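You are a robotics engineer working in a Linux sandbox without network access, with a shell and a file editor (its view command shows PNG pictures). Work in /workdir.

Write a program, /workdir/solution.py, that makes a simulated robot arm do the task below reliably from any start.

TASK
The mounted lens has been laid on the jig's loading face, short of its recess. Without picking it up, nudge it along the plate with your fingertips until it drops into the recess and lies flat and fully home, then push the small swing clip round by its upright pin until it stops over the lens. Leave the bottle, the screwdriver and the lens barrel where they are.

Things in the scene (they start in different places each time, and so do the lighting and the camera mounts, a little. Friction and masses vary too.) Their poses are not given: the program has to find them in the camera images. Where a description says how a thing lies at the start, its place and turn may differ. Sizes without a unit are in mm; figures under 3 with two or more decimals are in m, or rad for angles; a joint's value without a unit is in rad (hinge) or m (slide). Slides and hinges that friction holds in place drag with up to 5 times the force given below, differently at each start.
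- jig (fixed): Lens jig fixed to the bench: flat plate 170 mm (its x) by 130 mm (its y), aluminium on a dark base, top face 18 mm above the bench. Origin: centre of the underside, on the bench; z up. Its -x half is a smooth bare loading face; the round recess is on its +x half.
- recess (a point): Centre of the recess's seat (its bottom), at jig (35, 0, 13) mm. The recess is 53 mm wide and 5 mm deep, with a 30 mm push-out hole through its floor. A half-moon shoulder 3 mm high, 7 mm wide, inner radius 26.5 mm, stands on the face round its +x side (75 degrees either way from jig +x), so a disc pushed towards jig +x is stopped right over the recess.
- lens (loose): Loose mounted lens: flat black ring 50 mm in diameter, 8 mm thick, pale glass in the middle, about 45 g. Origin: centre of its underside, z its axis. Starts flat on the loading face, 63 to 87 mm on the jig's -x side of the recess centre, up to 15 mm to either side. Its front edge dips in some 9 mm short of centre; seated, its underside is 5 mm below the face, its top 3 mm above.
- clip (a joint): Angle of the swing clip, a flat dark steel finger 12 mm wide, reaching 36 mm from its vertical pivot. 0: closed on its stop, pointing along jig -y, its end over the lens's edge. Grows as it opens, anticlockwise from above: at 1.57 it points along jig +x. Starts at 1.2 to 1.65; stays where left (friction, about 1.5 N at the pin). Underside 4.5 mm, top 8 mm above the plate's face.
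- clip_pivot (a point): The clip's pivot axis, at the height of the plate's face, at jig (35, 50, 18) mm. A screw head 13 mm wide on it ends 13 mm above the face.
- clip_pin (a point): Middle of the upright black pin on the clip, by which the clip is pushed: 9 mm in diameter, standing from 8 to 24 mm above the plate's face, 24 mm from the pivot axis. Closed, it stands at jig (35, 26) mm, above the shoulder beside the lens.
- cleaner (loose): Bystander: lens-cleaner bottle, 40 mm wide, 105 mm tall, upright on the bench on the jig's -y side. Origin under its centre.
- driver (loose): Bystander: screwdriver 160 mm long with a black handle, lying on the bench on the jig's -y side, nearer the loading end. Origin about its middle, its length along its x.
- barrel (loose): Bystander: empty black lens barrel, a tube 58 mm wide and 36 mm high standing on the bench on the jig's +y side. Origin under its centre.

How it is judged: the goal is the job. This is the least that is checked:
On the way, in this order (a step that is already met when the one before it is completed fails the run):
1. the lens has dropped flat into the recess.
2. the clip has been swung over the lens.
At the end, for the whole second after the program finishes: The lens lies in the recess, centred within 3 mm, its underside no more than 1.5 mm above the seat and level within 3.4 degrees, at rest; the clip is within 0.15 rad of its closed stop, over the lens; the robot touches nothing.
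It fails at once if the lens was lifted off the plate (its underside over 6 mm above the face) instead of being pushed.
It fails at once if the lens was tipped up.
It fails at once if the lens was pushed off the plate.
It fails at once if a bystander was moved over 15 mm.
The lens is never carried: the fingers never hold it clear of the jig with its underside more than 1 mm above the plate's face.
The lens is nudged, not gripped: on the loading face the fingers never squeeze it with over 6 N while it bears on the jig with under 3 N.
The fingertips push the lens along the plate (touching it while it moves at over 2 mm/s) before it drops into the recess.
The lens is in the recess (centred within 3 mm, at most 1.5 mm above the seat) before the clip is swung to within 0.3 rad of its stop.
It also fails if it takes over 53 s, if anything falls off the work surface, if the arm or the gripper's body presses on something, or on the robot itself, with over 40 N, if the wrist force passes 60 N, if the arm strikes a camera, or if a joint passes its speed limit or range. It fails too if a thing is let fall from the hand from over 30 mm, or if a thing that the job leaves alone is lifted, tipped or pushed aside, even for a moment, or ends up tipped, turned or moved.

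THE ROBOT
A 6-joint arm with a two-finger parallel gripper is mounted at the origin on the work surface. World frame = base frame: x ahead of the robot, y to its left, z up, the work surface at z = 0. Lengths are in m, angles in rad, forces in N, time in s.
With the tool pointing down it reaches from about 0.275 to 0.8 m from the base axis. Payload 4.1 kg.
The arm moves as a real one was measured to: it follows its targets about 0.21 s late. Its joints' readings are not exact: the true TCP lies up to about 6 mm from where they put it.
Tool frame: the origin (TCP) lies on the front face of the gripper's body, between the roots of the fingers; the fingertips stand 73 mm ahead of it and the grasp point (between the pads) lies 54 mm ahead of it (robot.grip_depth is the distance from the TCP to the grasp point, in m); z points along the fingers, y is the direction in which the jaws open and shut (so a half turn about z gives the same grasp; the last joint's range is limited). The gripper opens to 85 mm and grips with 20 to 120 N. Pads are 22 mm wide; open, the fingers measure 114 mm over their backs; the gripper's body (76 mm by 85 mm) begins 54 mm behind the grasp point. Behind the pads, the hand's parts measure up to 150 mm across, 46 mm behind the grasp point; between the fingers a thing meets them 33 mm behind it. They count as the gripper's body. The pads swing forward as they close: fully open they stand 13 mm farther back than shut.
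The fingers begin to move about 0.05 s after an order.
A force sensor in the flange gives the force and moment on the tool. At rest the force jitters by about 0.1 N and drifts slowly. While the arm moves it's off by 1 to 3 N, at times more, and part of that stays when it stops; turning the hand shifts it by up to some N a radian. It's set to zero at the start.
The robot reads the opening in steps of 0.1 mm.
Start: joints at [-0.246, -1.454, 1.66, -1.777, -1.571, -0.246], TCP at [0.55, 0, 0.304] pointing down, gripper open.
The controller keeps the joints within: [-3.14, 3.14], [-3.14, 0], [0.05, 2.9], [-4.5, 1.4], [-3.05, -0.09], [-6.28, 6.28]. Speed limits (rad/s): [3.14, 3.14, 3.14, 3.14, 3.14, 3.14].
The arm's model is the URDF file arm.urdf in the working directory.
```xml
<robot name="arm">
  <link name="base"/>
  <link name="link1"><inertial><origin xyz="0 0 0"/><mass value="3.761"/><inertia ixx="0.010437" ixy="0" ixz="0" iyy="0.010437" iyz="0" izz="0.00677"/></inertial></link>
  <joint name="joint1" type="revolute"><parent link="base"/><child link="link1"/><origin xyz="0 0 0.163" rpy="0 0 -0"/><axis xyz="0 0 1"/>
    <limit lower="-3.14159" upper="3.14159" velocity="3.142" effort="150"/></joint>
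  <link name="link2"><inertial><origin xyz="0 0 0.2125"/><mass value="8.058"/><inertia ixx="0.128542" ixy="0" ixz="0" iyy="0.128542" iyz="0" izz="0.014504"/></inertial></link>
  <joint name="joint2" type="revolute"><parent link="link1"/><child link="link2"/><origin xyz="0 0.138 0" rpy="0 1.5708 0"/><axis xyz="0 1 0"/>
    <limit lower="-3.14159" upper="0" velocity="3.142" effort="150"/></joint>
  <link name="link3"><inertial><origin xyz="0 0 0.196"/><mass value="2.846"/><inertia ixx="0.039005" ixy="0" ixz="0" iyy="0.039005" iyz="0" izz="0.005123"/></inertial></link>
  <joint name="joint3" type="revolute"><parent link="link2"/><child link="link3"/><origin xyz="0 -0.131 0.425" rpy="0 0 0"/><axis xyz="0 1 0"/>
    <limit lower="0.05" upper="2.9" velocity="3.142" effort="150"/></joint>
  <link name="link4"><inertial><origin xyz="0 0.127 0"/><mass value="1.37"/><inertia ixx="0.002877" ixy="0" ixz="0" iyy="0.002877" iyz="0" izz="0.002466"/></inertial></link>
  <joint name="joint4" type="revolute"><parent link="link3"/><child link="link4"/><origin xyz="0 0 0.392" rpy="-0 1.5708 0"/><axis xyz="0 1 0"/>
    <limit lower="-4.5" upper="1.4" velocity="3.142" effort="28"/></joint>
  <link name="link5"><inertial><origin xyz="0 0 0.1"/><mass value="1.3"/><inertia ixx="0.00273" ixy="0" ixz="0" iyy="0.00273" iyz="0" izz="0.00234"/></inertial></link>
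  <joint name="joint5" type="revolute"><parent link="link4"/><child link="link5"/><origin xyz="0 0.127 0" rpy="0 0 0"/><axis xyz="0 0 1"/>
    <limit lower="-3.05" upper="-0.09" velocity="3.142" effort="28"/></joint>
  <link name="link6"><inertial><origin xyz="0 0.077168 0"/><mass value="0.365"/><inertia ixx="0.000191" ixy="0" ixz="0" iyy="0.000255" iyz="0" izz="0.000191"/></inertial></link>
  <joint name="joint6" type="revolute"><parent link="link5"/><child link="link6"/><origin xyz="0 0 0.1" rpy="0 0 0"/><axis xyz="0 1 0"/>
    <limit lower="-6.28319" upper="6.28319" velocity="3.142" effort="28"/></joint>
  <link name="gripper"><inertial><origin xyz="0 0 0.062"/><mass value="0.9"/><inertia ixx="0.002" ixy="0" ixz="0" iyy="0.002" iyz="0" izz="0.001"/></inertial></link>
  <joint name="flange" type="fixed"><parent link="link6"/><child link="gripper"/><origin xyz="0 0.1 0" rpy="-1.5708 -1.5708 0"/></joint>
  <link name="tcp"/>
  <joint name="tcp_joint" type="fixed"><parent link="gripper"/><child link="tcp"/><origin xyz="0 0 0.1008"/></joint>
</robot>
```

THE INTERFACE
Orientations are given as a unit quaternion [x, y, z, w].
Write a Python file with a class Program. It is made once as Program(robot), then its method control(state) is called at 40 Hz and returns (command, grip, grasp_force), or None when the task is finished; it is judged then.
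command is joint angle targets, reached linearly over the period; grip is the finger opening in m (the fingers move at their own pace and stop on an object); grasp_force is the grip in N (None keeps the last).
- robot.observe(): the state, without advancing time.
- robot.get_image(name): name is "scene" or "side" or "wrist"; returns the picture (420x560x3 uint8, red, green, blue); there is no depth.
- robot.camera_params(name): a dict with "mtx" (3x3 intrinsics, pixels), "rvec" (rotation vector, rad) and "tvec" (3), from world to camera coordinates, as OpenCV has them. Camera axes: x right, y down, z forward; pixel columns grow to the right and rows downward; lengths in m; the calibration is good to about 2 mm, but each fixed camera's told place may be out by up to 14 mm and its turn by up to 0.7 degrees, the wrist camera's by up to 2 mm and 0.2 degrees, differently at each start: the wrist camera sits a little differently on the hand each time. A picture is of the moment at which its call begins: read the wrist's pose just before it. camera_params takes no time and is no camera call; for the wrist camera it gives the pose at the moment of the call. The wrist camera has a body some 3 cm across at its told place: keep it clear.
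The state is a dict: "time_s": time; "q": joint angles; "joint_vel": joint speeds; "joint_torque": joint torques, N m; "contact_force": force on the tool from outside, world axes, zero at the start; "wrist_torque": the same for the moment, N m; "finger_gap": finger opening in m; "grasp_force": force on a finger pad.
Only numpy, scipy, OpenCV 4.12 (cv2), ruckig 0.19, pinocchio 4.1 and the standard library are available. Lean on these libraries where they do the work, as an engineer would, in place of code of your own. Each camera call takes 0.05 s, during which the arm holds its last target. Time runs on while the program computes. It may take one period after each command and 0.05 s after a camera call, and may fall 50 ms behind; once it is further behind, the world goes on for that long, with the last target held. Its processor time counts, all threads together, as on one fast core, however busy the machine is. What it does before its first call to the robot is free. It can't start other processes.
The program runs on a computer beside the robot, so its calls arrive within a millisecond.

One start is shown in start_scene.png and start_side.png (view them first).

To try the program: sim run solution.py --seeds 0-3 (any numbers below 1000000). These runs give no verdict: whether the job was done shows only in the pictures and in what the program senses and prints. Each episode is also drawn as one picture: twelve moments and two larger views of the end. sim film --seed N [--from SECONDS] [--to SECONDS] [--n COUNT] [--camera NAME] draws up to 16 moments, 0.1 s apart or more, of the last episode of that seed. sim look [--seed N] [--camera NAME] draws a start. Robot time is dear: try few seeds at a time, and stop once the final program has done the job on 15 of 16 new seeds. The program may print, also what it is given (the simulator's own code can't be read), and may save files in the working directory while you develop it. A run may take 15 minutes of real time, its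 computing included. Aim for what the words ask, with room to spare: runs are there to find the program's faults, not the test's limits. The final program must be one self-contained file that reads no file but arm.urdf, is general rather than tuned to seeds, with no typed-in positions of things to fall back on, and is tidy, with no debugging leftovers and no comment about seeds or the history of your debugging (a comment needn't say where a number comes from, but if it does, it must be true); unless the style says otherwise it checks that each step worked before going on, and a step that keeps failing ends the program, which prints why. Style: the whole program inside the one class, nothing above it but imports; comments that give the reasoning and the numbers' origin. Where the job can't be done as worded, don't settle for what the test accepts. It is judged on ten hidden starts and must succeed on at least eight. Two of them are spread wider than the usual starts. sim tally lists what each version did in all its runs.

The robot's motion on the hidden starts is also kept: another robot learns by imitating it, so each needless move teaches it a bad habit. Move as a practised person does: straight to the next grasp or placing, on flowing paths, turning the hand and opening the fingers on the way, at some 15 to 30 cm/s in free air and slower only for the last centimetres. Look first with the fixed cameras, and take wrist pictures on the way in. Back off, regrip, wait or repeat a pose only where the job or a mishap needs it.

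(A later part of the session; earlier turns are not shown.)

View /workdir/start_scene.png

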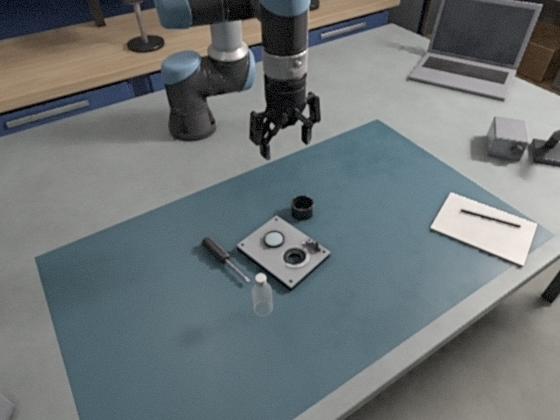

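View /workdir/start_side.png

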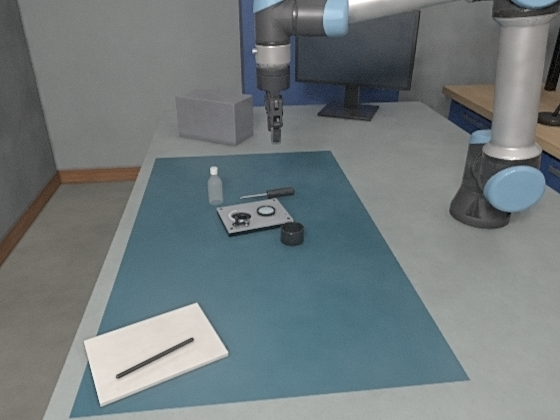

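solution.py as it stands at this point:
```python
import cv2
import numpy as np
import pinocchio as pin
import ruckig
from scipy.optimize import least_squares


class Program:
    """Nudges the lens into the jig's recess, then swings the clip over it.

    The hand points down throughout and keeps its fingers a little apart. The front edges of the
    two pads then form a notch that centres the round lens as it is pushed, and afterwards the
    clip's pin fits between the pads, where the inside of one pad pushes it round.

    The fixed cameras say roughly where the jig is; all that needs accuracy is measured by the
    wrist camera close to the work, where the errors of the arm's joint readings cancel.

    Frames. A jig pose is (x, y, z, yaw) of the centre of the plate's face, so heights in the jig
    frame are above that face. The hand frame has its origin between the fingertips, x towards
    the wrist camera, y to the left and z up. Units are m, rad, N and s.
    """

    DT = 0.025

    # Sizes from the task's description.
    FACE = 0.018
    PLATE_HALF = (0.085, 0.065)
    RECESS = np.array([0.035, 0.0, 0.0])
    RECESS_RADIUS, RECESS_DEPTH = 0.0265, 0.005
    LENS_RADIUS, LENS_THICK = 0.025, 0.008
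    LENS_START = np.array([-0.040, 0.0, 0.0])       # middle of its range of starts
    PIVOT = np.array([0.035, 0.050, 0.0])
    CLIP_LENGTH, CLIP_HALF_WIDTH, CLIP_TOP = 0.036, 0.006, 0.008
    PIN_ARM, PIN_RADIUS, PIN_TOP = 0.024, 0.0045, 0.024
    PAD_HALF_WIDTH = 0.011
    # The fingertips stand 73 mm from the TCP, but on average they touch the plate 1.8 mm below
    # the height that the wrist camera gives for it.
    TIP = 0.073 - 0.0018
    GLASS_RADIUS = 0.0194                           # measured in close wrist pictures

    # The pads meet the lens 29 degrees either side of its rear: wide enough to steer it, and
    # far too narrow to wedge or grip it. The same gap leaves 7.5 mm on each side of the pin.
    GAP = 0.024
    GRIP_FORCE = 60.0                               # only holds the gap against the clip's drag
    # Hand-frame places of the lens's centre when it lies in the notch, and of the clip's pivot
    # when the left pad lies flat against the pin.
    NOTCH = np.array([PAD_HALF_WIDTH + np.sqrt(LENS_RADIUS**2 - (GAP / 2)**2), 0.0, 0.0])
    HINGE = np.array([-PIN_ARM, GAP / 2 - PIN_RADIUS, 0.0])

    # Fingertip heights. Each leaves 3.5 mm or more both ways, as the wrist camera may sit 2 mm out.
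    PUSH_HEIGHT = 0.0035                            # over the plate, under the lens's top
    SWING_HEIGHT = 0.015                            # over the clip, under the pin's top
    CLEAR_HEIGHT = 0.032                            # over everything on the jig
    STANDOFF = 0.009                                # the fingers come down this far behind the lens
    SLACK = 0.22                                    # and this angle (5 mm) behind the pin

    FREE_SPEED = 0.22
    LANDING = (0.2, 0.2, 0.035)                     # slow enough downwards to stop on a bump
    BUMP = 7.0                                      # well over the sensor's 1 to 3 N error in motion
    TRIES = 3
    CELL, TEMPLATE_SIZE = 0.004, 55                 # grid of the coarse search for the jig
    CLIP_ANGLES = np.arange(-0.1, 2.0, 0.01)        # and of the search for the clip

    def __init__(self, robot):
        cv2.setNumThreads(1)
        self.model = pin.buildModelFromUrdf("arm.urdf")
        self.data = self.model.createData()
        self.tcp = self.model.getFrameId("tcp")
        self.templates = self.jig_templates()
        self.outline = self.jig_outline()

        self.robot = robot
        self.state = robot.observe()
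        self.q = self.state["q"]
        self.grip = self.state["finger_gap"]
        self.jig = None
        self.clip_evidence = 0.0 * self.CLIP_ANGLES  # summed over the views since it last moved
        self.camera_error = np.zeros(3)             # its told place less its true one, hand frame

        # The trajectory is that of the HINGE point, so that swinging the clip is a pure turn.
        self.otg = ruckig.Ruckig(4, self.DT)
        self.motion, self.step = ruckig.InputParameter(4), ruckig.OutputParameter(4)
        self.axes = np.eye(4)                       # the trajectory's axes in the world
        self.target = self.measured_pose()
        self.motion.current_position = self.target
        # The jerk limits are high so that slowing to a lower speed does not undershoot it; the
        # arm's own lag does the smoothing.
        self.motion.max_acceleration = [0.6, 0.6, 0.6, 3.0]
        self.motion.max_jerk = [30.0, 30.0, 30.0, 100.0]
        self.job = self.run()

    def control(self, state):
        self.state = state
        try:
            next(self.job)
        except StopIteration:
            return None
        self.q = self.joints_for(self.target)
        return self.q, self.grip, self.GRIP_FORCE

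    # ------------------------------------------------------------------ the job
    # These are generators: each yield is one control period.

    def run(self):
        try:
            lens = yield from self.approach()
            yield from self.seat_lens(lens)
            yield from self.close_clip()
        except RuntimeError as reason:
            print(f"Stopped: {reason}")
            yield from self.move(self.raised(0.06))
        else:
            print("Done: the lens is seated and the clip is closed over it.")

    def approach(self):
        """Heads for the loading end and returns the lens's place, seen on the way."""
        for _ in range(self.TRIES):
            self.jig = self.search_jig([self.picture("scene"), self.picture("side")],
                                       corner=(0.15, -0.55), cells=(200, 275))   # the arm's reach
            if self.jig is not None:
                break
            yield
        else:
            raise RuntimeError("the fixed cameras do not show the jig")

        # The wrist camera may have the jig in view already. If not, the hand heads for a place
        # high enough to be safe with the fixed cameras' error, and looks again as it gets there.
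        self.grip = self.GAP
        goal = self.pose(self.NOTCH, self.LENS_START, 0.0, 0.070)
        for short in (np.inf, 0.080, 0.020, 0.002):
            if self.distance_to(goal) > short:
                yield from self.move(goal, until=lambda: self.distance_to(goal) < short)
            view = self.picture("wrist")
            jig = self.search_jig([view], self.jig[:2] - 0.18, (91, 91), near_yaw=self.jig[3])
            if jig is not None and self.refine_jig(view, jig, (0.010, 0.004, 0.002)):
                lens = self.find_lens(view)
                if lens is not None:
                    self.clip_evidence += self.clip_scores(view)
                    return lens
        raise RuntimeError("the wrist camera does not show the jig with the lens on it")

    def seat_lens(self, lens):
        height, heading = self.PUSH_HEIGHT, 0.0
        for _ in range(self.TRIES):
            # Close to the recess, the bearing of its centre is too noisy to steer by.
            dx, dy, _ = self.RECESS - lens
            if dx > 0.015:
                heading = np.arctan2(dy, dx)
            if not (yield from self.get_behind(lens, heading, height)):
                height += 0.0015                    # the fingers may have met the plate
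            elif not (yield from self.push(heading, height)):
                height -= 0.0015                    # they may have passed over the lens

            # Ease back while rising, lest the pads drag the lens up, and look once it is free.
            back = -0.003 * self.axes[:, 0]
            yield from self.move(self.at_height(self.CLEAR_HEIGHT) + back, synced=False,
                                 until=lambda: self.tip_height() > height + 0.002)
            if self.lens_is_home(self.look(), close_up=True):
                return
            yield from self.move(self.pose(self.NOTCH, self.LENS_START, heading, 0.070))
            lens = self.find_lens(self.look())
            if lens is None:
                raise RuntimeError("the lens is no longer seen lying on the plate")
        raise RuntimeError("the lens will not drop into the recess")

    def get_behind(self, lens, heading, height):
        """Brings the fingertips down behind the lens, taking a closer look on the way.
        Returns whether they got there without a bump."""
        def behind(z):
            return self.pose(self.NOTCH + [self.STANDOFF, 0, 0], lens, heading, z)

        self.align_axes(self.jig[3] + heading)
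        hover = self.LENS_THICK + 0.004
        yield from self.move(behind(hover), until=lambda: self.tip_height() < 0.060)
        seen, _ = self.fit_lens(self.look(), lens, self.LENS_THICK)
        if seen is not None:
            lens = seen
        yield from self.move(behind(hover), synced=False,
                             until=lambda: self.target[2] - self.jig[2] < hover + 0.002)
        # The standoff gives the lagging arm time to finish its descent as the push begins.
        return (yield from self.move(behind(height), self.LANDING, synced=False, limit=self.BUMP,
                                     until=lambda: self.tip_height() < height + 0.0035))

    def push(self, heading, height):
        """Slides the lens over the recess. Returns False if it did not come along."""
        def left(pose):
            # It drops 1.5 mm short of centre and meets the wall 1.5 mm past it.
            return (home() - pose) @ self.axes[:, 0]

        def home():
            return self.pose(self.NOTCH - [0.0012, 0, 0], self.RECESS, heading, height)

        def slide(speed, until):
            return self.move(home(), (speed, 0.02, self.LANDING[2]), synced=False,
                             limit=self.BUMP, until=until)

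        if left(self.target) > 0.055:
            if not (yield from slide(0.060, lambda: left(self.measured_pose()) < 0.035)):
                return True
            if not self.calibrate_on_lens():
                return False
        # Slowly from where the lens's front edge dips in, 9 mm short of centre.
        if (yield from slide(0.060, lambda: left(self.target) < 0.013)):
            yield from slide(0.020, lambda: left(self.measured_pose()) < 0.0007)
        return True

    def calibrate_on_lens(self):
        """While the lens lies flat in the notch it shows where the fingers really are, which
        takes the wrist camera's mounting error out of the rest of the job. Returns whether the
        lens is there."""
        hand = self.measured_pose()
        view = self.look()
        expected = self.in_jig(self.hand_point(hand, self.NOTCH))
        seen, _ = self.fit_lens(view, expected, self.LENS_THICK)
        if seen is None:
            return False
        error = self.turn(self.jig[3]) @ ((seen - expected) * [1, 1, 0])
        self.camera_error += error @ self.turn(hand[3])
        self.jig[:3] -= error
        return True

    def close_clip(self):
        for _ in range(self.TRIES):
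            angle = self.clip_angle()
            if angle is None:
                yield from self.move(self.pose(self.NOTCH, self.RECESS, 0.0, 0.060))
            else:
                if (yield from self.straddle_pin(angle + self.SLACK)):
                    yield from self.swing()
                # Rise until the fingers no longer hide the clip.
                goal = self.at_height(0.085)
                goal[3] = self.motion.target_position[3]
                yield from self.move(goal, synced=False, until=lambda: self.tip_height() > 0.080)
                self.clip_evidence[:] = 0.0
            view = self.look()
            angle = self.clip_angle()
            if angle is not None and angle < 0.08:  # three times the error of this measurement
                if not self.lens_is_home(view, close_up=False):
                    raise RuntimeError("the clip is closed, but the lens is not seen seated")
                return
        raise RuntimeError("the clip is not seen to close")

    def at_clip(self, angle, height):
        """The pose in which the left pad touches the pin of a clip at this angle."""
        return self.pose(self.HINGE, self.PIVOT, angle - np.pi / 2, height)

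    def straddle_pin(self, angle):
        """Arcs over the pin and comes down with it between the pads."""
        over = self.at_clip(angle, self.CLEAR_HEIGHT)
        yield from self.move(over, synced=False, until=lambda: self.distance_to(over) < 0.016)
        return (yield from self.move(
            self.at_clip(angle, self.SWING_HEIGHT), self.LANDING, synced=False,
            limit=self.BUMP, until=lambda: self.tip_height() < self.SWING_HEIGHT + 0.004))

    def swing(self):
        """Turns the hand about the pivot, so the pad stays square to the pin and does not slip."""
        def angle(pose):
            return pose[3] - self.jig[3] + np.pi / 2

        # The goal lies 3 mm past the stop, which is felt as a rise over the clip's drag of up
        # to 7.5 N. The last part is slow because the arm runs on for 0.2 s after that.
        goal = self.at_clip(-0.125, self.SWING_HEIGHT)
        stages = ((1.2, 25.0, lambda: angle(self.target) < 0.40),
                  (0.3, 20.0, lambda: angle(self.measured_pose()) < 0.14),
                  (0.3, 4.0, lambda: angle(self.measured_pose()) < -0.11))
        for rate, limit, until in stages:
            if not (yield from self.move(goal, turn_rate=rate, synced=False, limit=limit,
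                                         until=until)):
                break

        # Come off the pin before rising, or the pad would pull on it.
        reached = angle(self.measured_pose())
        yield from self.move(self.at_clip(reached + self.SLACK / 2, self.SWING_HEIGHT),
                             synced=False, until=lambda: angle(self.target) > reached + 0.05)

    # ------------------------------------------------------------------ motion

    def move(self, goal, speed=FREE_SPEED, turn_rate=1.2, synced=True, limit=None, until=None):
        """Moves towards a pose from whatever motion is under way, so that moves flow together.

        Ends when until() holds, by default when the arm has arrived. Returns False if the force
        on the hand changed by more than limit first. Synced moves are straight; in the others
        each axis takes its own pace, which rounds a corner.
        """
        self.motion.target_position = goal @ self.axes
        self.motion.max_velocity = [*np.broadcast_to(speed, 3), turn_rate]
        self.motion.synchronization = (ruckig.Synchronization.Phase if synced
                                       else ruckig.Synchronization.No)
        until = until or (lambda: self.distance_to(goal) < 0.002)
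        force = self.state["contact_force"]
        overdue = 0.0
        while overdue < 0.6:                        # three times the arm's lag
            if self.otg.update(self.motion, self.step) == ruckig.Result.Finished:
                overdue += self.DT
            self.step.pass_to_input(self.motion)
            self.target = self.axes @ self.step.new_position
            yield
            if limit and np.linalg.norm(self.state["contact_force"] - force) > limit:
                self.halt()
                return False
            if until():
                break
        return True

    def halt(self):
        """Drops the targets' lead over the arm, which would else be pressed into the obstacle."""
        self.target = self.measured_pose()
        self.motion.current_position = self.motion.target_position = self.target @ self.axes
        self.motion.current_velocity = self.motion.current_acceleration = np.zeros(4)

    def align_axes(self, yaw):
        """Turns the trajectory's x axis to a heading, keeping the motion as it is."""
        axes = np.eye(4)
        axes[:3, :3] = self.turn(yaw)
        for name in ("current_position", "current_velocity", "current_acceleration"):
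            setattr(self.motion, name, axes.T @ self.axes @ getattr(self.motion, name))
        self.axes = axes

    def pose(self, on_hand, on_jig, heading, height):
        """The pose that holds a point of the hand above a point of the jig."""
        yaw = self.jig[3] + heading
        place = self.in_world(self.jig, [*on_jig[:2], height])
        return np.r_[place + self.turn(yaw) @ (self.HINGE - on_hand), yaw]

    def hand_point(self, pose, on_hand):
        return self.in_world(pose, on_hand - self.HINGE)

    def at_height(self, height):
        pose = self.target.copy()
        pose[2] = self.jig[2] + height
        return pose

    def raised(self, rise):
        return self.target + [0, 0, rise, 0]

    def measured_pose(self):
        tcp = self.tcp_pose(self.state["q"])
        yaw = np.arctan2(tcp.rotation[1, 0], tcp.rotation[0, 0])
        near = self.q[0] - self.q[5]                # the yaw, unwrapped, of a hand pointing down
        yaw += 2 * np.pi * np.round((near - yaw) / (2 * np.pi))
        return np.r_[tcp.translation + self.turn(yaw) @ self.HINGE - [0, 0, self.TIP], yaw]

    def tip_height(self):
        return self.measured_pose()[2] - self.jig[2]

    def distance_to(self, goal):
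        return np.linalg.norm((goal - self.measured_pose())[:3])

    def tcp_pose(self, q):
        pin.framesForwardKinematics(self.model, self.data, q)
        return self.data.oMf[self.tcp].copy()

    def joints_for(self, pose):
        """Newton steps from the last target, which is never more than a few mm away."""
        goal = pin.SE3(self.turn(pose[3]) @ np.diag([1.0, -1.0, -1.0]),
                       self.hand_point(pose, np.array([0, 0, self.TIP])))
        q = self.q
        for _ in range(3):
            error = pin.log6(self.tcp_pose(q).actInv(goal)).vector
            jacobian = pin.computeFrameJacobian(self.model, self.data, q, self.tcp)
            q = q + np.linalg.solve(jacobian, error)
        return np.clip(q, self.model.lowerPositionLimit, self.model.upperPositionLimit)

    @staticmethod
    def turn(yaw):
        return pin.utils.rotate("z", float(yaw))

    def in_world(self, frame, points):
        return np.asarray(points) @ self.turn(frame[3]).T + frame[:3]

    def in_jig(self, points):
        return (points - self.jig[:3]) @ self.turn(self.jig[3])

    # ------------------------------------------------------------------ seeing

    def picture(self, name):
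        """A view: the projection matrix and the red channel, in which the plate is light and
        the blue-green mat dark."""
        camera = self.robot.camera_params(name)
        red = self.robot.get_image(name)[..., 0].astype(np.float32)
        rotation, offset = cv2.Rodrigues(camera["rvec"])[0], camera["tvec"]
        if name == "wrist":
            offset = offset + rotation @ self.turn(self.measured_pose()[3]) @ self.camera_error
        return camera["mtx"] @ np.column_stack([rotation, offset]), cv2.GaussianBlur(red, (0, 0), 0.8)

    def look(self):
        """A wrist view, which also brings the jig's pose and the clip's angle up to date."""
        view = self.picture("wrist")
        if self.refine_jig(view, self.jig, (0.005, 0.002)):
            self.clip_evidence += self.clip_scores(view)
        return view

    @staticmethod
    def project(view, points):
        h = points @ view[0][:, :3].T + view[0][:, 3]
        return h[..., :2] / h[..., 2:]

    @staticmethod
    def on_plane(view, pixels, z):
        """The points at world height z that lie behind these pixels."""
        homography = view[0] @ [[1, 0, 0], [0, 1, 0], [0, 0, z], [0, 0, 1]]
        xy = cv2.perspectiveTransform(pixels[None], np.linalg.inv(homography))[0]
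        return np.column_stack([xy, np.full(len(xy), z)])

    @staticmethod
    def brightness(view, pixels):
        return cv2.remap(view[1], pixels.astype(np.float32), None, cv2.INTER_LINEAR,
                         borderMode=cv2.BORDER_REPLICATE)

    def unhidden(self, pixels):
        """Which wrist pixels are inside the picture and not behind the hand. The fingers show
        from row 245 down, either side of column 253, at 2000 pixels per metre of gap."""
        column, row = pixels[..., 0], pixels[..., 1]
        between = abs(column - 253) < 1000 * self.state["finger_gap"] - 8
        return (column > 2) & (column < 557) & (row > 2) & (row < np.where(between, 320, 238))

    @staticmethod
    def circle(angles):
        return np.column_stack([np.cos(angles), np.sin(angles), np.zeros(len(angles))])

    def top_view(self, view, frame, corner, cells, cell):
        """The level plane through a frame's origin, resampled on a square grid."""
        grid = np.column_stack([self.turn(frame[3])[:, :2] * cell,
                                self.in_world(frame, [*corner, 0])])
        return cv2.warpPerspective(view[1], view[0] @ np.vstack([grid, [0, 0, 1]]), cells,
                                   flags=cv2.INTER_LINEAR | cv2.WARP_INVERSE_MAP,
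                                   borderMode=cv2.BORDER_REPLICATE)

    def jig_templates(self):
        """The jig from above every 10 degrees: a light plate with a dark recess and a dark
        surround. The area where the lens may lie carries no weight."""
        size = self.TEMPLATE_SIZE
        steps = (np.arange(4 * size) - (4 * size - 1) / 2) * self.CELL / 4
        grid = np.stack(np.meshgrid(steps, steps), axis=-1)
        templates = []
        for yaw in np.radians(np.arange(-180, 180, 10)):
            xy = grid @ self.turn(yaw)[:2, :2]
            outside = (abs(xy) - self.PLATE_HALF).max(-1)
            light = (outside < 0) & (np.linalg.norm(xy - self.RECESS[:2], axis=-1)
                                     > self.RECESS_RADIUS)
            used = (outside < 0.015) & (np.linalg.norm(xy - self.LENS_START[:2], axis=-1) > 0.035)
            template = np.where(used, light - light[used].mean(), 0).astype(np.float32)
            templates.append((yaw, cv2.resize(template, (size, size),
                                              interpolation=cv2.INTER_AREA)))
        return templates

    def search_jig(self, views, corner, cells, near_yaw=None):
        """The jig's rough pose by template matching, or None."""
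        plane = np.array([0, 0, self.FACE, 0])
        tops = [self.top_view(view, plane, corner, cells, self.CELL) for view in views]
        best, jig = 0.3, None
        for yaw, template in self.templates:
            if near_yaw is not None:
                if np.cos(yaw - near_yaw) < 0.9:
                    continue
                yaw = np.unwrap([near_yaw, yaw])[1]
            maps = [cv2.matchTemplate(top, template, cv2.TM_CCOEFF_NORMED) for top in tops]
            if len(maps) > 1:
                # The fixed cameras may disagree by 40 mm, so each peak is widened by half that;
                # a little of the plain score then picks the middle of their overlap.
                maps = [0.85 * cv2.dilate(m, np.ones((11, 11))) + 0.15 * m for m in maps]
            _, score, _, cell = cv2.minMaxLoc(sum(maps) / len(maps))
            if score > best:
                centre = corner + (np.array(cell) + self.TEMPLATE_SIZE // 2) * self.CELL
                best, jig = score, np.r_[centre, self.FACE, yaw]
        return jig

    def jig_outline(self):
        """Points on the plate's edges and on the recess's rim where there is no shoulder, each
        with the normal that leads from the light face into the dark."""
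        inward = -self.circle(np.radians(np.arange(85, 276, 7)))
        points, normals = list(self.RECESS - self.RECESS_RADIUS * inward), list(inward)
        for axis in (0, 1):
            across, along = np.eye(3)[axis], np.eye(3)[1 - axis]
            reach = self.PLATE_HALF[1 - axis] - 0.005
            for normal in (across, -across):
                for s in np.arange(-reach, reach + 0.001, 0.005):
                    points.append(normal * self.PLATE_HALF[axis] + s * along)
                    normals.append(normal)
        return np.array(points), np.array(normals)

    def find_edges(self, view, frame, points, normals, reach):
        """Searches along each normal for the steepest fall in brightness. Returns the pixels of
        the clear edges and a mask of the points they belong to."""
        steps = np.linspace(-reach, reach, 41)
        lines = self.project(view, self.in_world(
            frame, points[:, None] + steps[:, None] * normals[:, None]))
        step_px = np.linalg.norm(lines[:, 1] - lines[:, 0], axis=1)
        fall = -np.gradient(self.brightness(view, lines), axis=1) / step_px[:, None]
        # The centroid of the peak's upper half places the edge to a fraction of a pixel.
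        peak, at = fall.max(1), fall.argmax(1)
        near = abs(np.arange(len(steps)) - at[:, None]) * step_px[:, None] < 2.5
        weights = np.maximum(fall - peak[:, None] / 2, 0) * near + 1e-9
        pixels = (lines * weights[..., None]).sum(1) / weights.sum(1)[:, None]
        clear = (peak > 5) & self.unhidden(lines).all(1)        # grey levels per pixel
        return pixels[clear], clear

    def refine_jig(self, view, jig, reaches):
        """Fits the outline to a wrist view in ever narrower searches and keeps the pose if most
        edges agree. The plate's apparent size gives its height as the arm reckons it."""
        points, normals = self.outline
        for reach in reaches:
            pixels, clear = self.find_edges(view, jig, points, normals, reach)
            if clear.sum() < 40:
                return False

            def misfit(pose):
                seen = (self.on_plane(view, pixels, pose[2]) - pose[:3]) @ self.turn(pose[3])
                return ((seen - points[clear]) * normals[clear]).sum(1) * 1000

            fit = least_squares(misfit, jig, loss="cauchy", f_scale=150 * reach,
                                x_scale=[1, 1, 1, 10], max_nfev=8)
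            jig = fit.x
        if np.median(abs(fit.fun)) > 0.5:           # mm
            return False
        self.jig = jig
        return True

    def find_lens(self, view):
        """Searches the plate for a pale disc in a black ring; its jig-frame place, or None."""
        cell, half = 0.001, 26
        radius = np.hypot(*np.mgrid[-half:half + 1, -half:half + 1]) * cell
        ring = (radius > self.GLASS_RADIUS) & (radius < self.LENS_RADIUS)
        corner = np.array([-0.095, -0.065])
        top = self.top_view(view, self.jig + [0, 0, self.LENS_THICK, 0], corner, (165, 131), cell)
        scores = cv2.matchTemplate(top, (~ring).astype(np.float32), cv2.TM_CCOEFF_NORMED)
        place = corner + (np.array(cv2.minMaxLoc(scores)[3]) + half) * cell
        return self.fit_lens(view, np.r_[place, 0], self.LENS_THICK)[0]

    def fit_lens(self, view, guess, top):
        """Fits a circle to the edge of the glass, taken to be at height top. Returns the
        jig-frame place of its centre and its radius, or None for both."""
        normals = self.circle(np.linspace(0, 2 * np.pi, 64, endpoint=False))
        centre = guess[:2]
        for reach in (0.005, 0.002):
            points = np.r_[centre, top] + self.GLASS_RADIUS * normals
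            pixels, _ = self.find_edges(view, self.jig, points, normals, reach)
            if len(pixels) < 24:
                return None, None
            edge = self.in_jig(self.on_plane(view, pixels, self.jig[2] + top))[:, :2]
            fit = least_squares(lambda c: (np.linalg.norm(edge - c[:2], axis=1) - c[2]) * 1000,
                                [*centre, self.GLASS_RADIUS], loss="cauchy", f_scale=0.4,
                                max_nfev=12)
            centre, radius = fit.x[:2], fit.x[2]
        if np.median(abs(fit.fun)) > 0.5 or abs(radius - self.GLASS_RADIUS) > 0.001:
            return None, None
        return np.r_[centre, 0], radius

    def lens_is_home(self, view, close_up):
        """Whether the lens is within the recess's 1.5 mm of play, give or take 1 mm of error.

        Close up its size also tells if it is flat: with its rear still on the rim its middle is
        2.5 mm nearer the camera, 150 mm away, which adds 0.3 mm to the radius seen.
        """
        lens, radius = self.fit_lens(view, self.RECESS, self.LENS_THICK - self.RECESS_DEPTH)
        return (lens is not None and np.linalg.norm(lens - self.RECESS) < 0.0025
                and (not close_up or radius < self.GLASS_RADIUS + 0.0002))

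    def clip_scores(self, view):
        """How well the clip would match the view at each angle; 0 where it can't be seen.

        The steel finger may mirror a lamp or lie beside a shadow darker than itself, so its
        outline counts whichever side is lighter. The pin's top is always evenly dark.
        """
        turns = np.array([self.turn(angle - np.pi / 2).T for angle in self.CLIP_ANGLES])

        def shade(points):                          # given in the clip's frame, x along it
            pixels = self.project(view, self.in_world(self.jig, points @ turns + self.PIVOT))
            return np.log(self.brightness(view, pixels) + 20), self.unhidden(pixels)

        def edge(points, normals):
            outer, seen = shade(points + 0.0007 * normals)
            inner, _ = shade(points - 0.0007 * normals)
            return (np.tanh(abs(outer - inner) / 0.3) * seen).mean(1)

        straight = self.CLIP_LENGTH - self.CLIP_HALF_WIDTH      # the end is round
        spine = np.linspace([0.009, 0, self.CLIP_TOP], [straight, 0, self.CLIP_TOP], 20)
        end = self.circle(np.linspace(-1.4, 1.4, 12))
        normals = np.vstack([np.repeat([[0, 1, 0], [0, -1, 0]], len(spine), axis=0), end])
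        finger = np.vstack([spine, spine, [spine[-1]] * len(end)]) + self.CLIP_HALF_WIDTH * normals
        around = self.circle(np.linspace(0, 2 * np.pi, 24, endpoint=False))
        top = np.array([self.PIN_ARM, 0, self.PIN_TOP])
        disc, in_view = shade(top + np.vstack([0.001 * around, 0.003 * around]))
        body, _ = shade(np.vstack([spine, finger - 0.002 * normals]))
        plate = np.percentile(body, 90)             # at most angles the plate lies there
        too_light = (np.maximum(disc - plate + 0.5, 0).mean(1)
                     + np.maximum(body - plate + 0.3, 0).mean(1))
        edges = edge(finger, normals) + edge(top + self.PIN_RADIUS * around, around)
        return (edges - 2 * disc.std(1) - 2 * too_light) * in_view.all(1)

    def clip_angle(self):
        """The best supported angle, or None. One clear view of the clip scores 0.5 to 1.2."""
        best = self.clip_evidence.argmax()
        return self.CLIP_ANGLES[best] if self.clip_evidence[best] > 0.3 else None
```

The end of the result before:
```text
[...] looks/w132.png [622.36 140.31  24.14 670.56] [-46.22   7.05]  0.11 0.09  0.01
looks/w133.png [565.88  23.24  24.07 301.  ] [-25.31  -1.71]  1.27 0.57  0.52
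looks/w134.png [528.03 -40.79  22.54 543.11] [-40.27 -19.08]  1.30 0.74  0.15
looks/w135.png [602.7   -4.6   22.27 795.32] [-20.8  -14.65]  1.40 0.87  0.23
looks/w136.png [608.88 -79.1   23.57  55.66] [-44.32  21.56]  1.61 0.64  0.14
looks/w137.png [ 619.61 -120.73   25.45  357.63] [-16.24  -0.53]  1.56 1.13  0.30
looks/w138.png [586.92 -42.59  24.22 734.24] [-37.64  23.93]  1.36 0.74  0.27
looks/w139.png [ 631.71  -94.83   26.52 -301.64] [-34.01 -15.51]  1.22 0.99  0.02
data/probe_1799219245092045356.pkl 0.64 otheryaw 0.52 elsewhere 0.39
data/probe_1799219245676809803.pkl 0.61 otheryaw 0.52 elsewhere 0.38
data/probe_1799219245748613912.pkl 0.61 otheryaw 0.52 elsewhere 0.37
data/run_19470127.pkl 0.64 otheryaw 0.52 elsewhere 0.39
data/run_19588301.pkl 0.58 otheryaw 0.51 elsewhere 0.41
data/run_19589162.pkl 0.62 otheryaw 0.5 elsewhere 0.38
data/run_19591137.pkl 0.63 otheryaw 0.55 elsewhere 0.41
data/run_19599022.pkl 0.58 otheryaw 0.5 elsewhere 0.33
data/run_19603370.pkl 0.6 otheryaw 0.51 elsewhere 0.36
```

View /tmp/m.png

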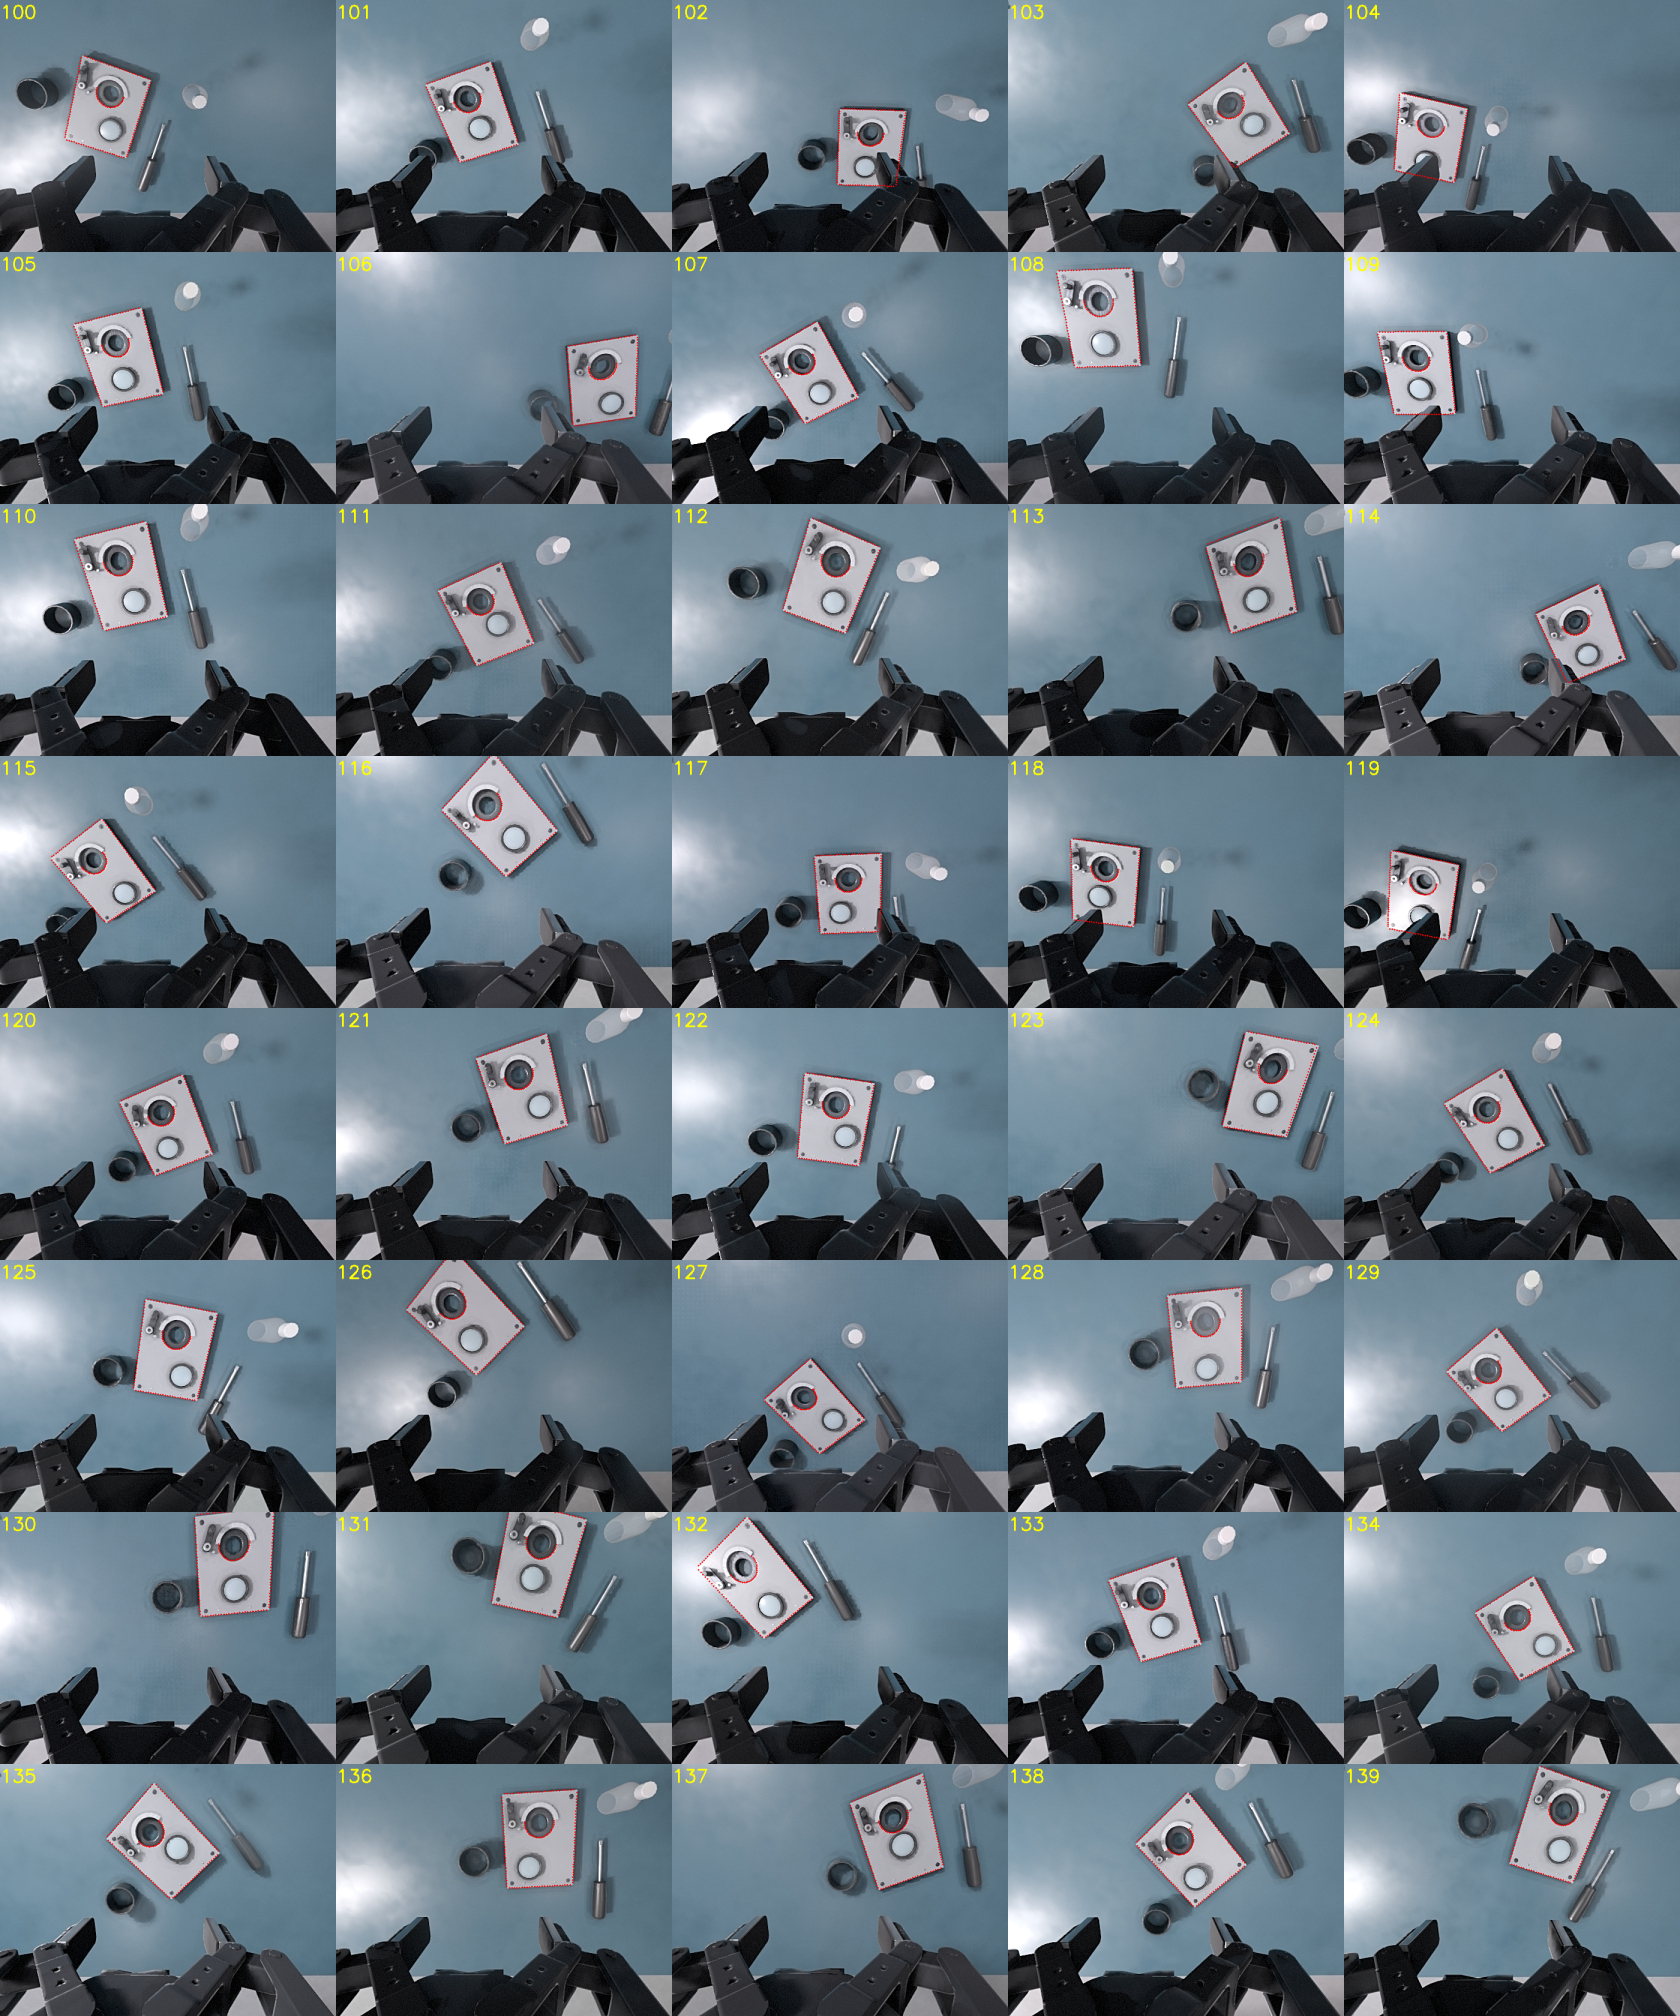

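```bash
cd /workdir; cat > dev/ed4.py <<'E'
s=open('solution.py').read()
def rep(a,b):
    global s
    assert s.count(a)==1,(s.count(a),a); s=s.replace(a,b)
rep("""        goal = self.pose(self.NOTCH, self.LENS_START, 0.0, 0.070)
        for short in (np.inf, 0.080, 0.020, 0.002):
""","""        for short in (np.inf, 0.100, 0.030, 0.002):
            goal = self.pose(self.NOTCH, self.LENS_START, 0.0, 0.070)
""")
rep("""                if lens is not None:
                    self.clip_evidence += self.clip_scores(view)
                    return lens
""","""                if lens is None:
                    continue
                if lens[0] > 0:
                    # The plate looks much the same after a half turn, but the lens marks its
                    # loading end.
                    self.jig[3] -= np.copysign(np.pi, self.jig[3])
                    lens = -lens
                return lens
""")
rep("corner, (165, 131), cell)","corner, (191, 131), cell)")
open('solution.py','w').write(s)
E
python dev/ed4.py; cat solution.py dev/logtail.py > dev/t.py; for s in 4 108 119 122 128 132; do sim run dev/t.py --seeds $s; done
```

```text
seed 4: ran (10.17 s)
  peaks (forces smoothed over 0.04 s; joint_speed as a share of its limit): {'wrist_N': 11.33, 'joint_speed': 0.38}
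  printed:
    0.00 jig True [ 511.4    0.2   20.9 -290.8] tip 211.8
    0.00 lens (array([-32.9, -15.9]), 19.59) guess [-32. -16.]
    1.25 jig True [ 510.7    1.6   21.3 -288.9] tip 56.1
    1.25 lens (array([-32.9, -16. ]), 19.44) guess [-32.9 -15.9]
    2.85 jig True [ 510.5    1.7   21.2 -289.2] tip 3.6
    2.85 lens (array([ 3.3, -7.2]), 19.38) guess [ 3.2 -7.5]
    4.10 jig True [ 510.4    1.    21.6 -290. ] tip 5.8
    4.10 lens (array([34.9,  0.1]), 19.38) guess [35.  0.]
    4.10 clip 1.52 score 2.81 next 1.33
    7.80 force stop [11.   9.3 -2.8] yaw-rel -0.001
    8.82 jig True [ 512.1    0.9   20.8 -291.7] tip 80.9
    8.82 clip -0.02 score 0.71 next 0.0
    8.82 lens (array([33.8, -0.1]), 19.62) guess [35.  0.]
    Done: the lens is seated and the clip is closed over it.
    8.82 camera_error [0.1 0.2 0. ]
    data/run_19886696.pkl
seed 4 drawn, picture: /workdir/pics/film_13_4.png
1 run
seed 108: ran (12.07 s)
  peaks (forces smoothed over 0.04 s; joint_speed as a share of its limit): {'wrist_N': 20.19, 'joint_speed': 0.38}
  printed:
    0.00 jig True [625.1 123.9  22.3  32.3] tip 210.4
    0.00 lens (array([-40. ,   0.2]), 19.52) guess [-40.  -1.]
    1.25 jig True [625.5 125.5  22.2  30.9] tip 55.8
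    1.25 lens (array([-40. ,   0.7]), 19.5) guess [-40.    0.2]
    2.92 jig True [625.6 125.4  22.8  30.9] tip 3.0
    2.92 lens (array([-0.1,  0.4]), 19.4) guess [1.3 0.1]
    4.20 jig True [626.8 124.8  23.   30.2] tip 5.9
    4.20 lens (array([35.1,  0. ]), 19.42) guess [35.  0.]
    4.20 clip 0.93 score 0.59 next 0.57
    5.35 force stop [-0.7 -0.6 10.3] yaw-rel 1.154
    6.12 jig True [627.8 124.7  23.   29.5] tip 80.2
    6.12 clip 1.22 score 0.75 next 0.37
    6.12 clip 1.22 score 0.75 next 0.37
    9.70 force stop [12.4  0.4 -5.7] yaw-rel -0.061
    10.72 jig True [628.6 124.8  22.3  28.9] tip 80.9
    10.72 clip -0.02 score 0.35 next 0.0
    10.72 lens (array([34., -0.]), 19.62) guess [35.  0.]
    Done: the lens is seated and the clip is closed over it.
    10.72 camera_error [-1.4  0.3  0. ]
    data/run_19901133.pkl
seed 108 drawn, picture: /workdir/pics/film_14_108.png
1 run
seed 119: ran (10.87 s)
  peaks (forces smoothed over 0.04 s; joint_speed as a share of its limit): {'wrist_N': 12.63, 'joint_speed': 0.38}
  printed:
    0.00 jig True [ 482.8  171.3   23.9 -218.2] tip 208.8
    0.00 lens None guess [-35.  -6.]
    1.10 jig True [ 483.   175.3   23.6 -217.8] tip 120.3
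    1.10 lens None guess [-37.  -6.]
    1.43 jig True [ 483.7  176.2   23.6 -218.4] tip 83.2
    1.43 lens (array([-39.7,  -3.5]), 19.58) guess [-39.  -4.]
    1.82 jig True [ 483.9  176.1   22.9 -218.5] tip 60.6
    1.82 lens (array([-39.8,  -3.5]), 19.51) guess [-39.7  -3.5]
    3.60 jig True [ 484.5  175.6   23.7 -217.9] tip 2.7
    3.60 lens (array([-1.3, -1.6]), 19.41) guess [ 0.9 -1.1]
    4.90 jig True [ 485.8  175.5   24.2 -219.9] tip 5.6
    4.90 lens (array([34.7,  0.1]), 19.44) guess [35.  0.]
    4.90 clip 1.43 score 2.26 next 0.72
    8.50 force stop [ 1.8 -2.  -4.3] yaw-rel -0.008
    9.53 jig True [ 487.5  175.3   23.4 -220.4] tip 80.9
    9.53 clip -0.01 score 0.79 next 0.08
    9.53 lens (array([33.5,  0.1]), 19.65) guess [35.  0.]
    Done: the lens is seated and the clip is closed over it.
    9.53 camera_error [-2.1 -0.4  0. ]
    data/run_19916948.pkl
seed 119 drawn, picture: /workdir/pics/film_15_119.png
1 run
seed 122: ran (12.27 s)
  peaks (forces smoothed over 0.04 s; joint_speed as a share of its limit): {'wrist_N': 27.17, 'joint_speed': 0.38}
  printed:
    0.00 jig True [ 540.    -0.7   21.8 -140. ] tip 210.9
    0.00 lens (array([-23.1, -25.7]), 19.51) guess [-23. -26.]
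    1.25 jig True [ 538.5   -0.4   20.8 -137. ] tip 56.8
    1.25 lens (array([-23.2, -25.9]), 19.49) guess [-23.1 -25.7]
    2.77 jig True [ 538.9   -0.2   21.8 -137. ] tip 2.5
    2.77 lens (array([  4.1, -14. ]), 19.39) guess [  4.6 -13.5]
    4.05 jig True [ 539.2   -0.1   22.4 -138.8] tip 5.5
    4.05 lens (array([34.9,  0.3]), 19.41) guess [35.  0.]
    4.05 clip 1.13 score 1.34 next 0.74
    5.30 force stop [-1.8 -0.1 11.9] yaw-rel 1.359
    6.08 jig True [ 540.5   -0.    22.7 -139.8] tip 79.9
    6.08 clip 1.47 score 0.89 next 0.3
    6.08 clip 1.47 score 0.89 next 0.3
    9.90 force stop [ 8.7 -0.  -5.9] yaw-rel -0.066
    10.93 jig True [ 541.3    0.2   21.7 -140.6] tip 81.0
    10.93 clip -0.01 score 0.8 next 0.0
    10.93 lens (array([33.8, -0.1]), 19.61) guess [35.  0.]
    Done: the lens is seated and the clip is closed over it.
    10.93 camera_error [-0.7 -0.2  0. ]
    data/run_19932350.pkl
seed 122 drawn, picture: /workdir/pics/film_16_122.png
1 run
seed 128: ran (10.59 s, 0.09 s of it while the program computed)
  peaks (forces smoothed over 0.04 s; joint_speed as a share of its limit): {'wrist_N': 9.57, 'joint_speed': 0.37}
  printed:
    0.00 jig True [603.5 -70.   24.2  92.2] tip 208.5
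    0.00 lens (array([-49.6,   3.2]), 19.52) guess [-49.   3.]
    1.32 jig True [602.3 -69.7  23.4  92.7] tip 59.5
    1.32 lens (array([-49.8,   2.8]), 19.48) guess [-49.6   3.2]
    3.19 jig True [601.9 -69.8  23.5  91.9] tip 3.5
    3.19 lens (array([3.7, 0.2]), 19.4) guess [2.6 1.3]
    4.39 jig True [600.9 -69.1  23.7  92.3] tip 5.9
    4.39 lens (array([34.6,  0.2]), 19.41) guess [35.  0.]
    4.39 clip 1.66 score 1.53 next 0.72
    8.22 force stop [ 8.1 -0.7 -2.2] yaw-rel -0.011
    9.24 jig True [602.3 -69.3  23.3  91.8] tip 80.6
    9.24 clip -0.02 score 0.71 next 0.0
    9.24 lens (array([33.7,  0.1]), 19.58) guess [35.  0.]
    Done: the lens is seated and the clip is closed over it.
    9.24 camera_error [ 1.1 -1.   0. ]
    data/run_19946461.pkl
seed 128 drawn, picture: /workdir/pics/film_17_128.png
1 run
seed 132: ran (10.37 s)
  peaks (forces smoothed over 0.04 s; joint_speed as a share of its limit): {'wrist_N': 10.63, 'joint_speed': 0.37}
  printed:
    0.00 jig True [622.4 140.3  24.1 670.5] tip 208.6
    0.00 lens (array([-46.2,   7. ]), 19.56) guess [-47.   6.]
    1.23 jig True [622.8 142.   23.1 674.4] tip 60.0
    1.23 lens (array([-45.7,   7.6]), 19.51) guess [-46.2   7. ]
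    3.02 jig True [624.9 142.3  24.2 669.2] tip 2.5
    3.02 lens (array([-0.4,  3.4]), 19.44) guess [-0.3  4. ]
    4.33 jig True [623.5 141.6  24.9 669.8] tip 5.4
    4.33 lens (array([34.7,  0.5]), 19.46) guess [35.  0.]
    4.33 clip 1.55 score 1.53 next 0.53
    8.00 force stop [ 3.6  6.8 -1.6] yaw-rel -0.008
    9.03 jig True [624.7 142.6  24.5 669.2] tip 80.6
    9.03 clip -0.02 score 0.89 next 0.0
    9.03 lens (array([33.8,  0.2]), 19.59) guess [35.  0.]
    Done: the lens is seated and the clip is closed over it.
    9.03 camera_error [-0.1 -0.6  0. ]
    data/run_19960685.pkl
seed 132 drawn, picture: /workdir/pics/film_18_132.png
1 run
```

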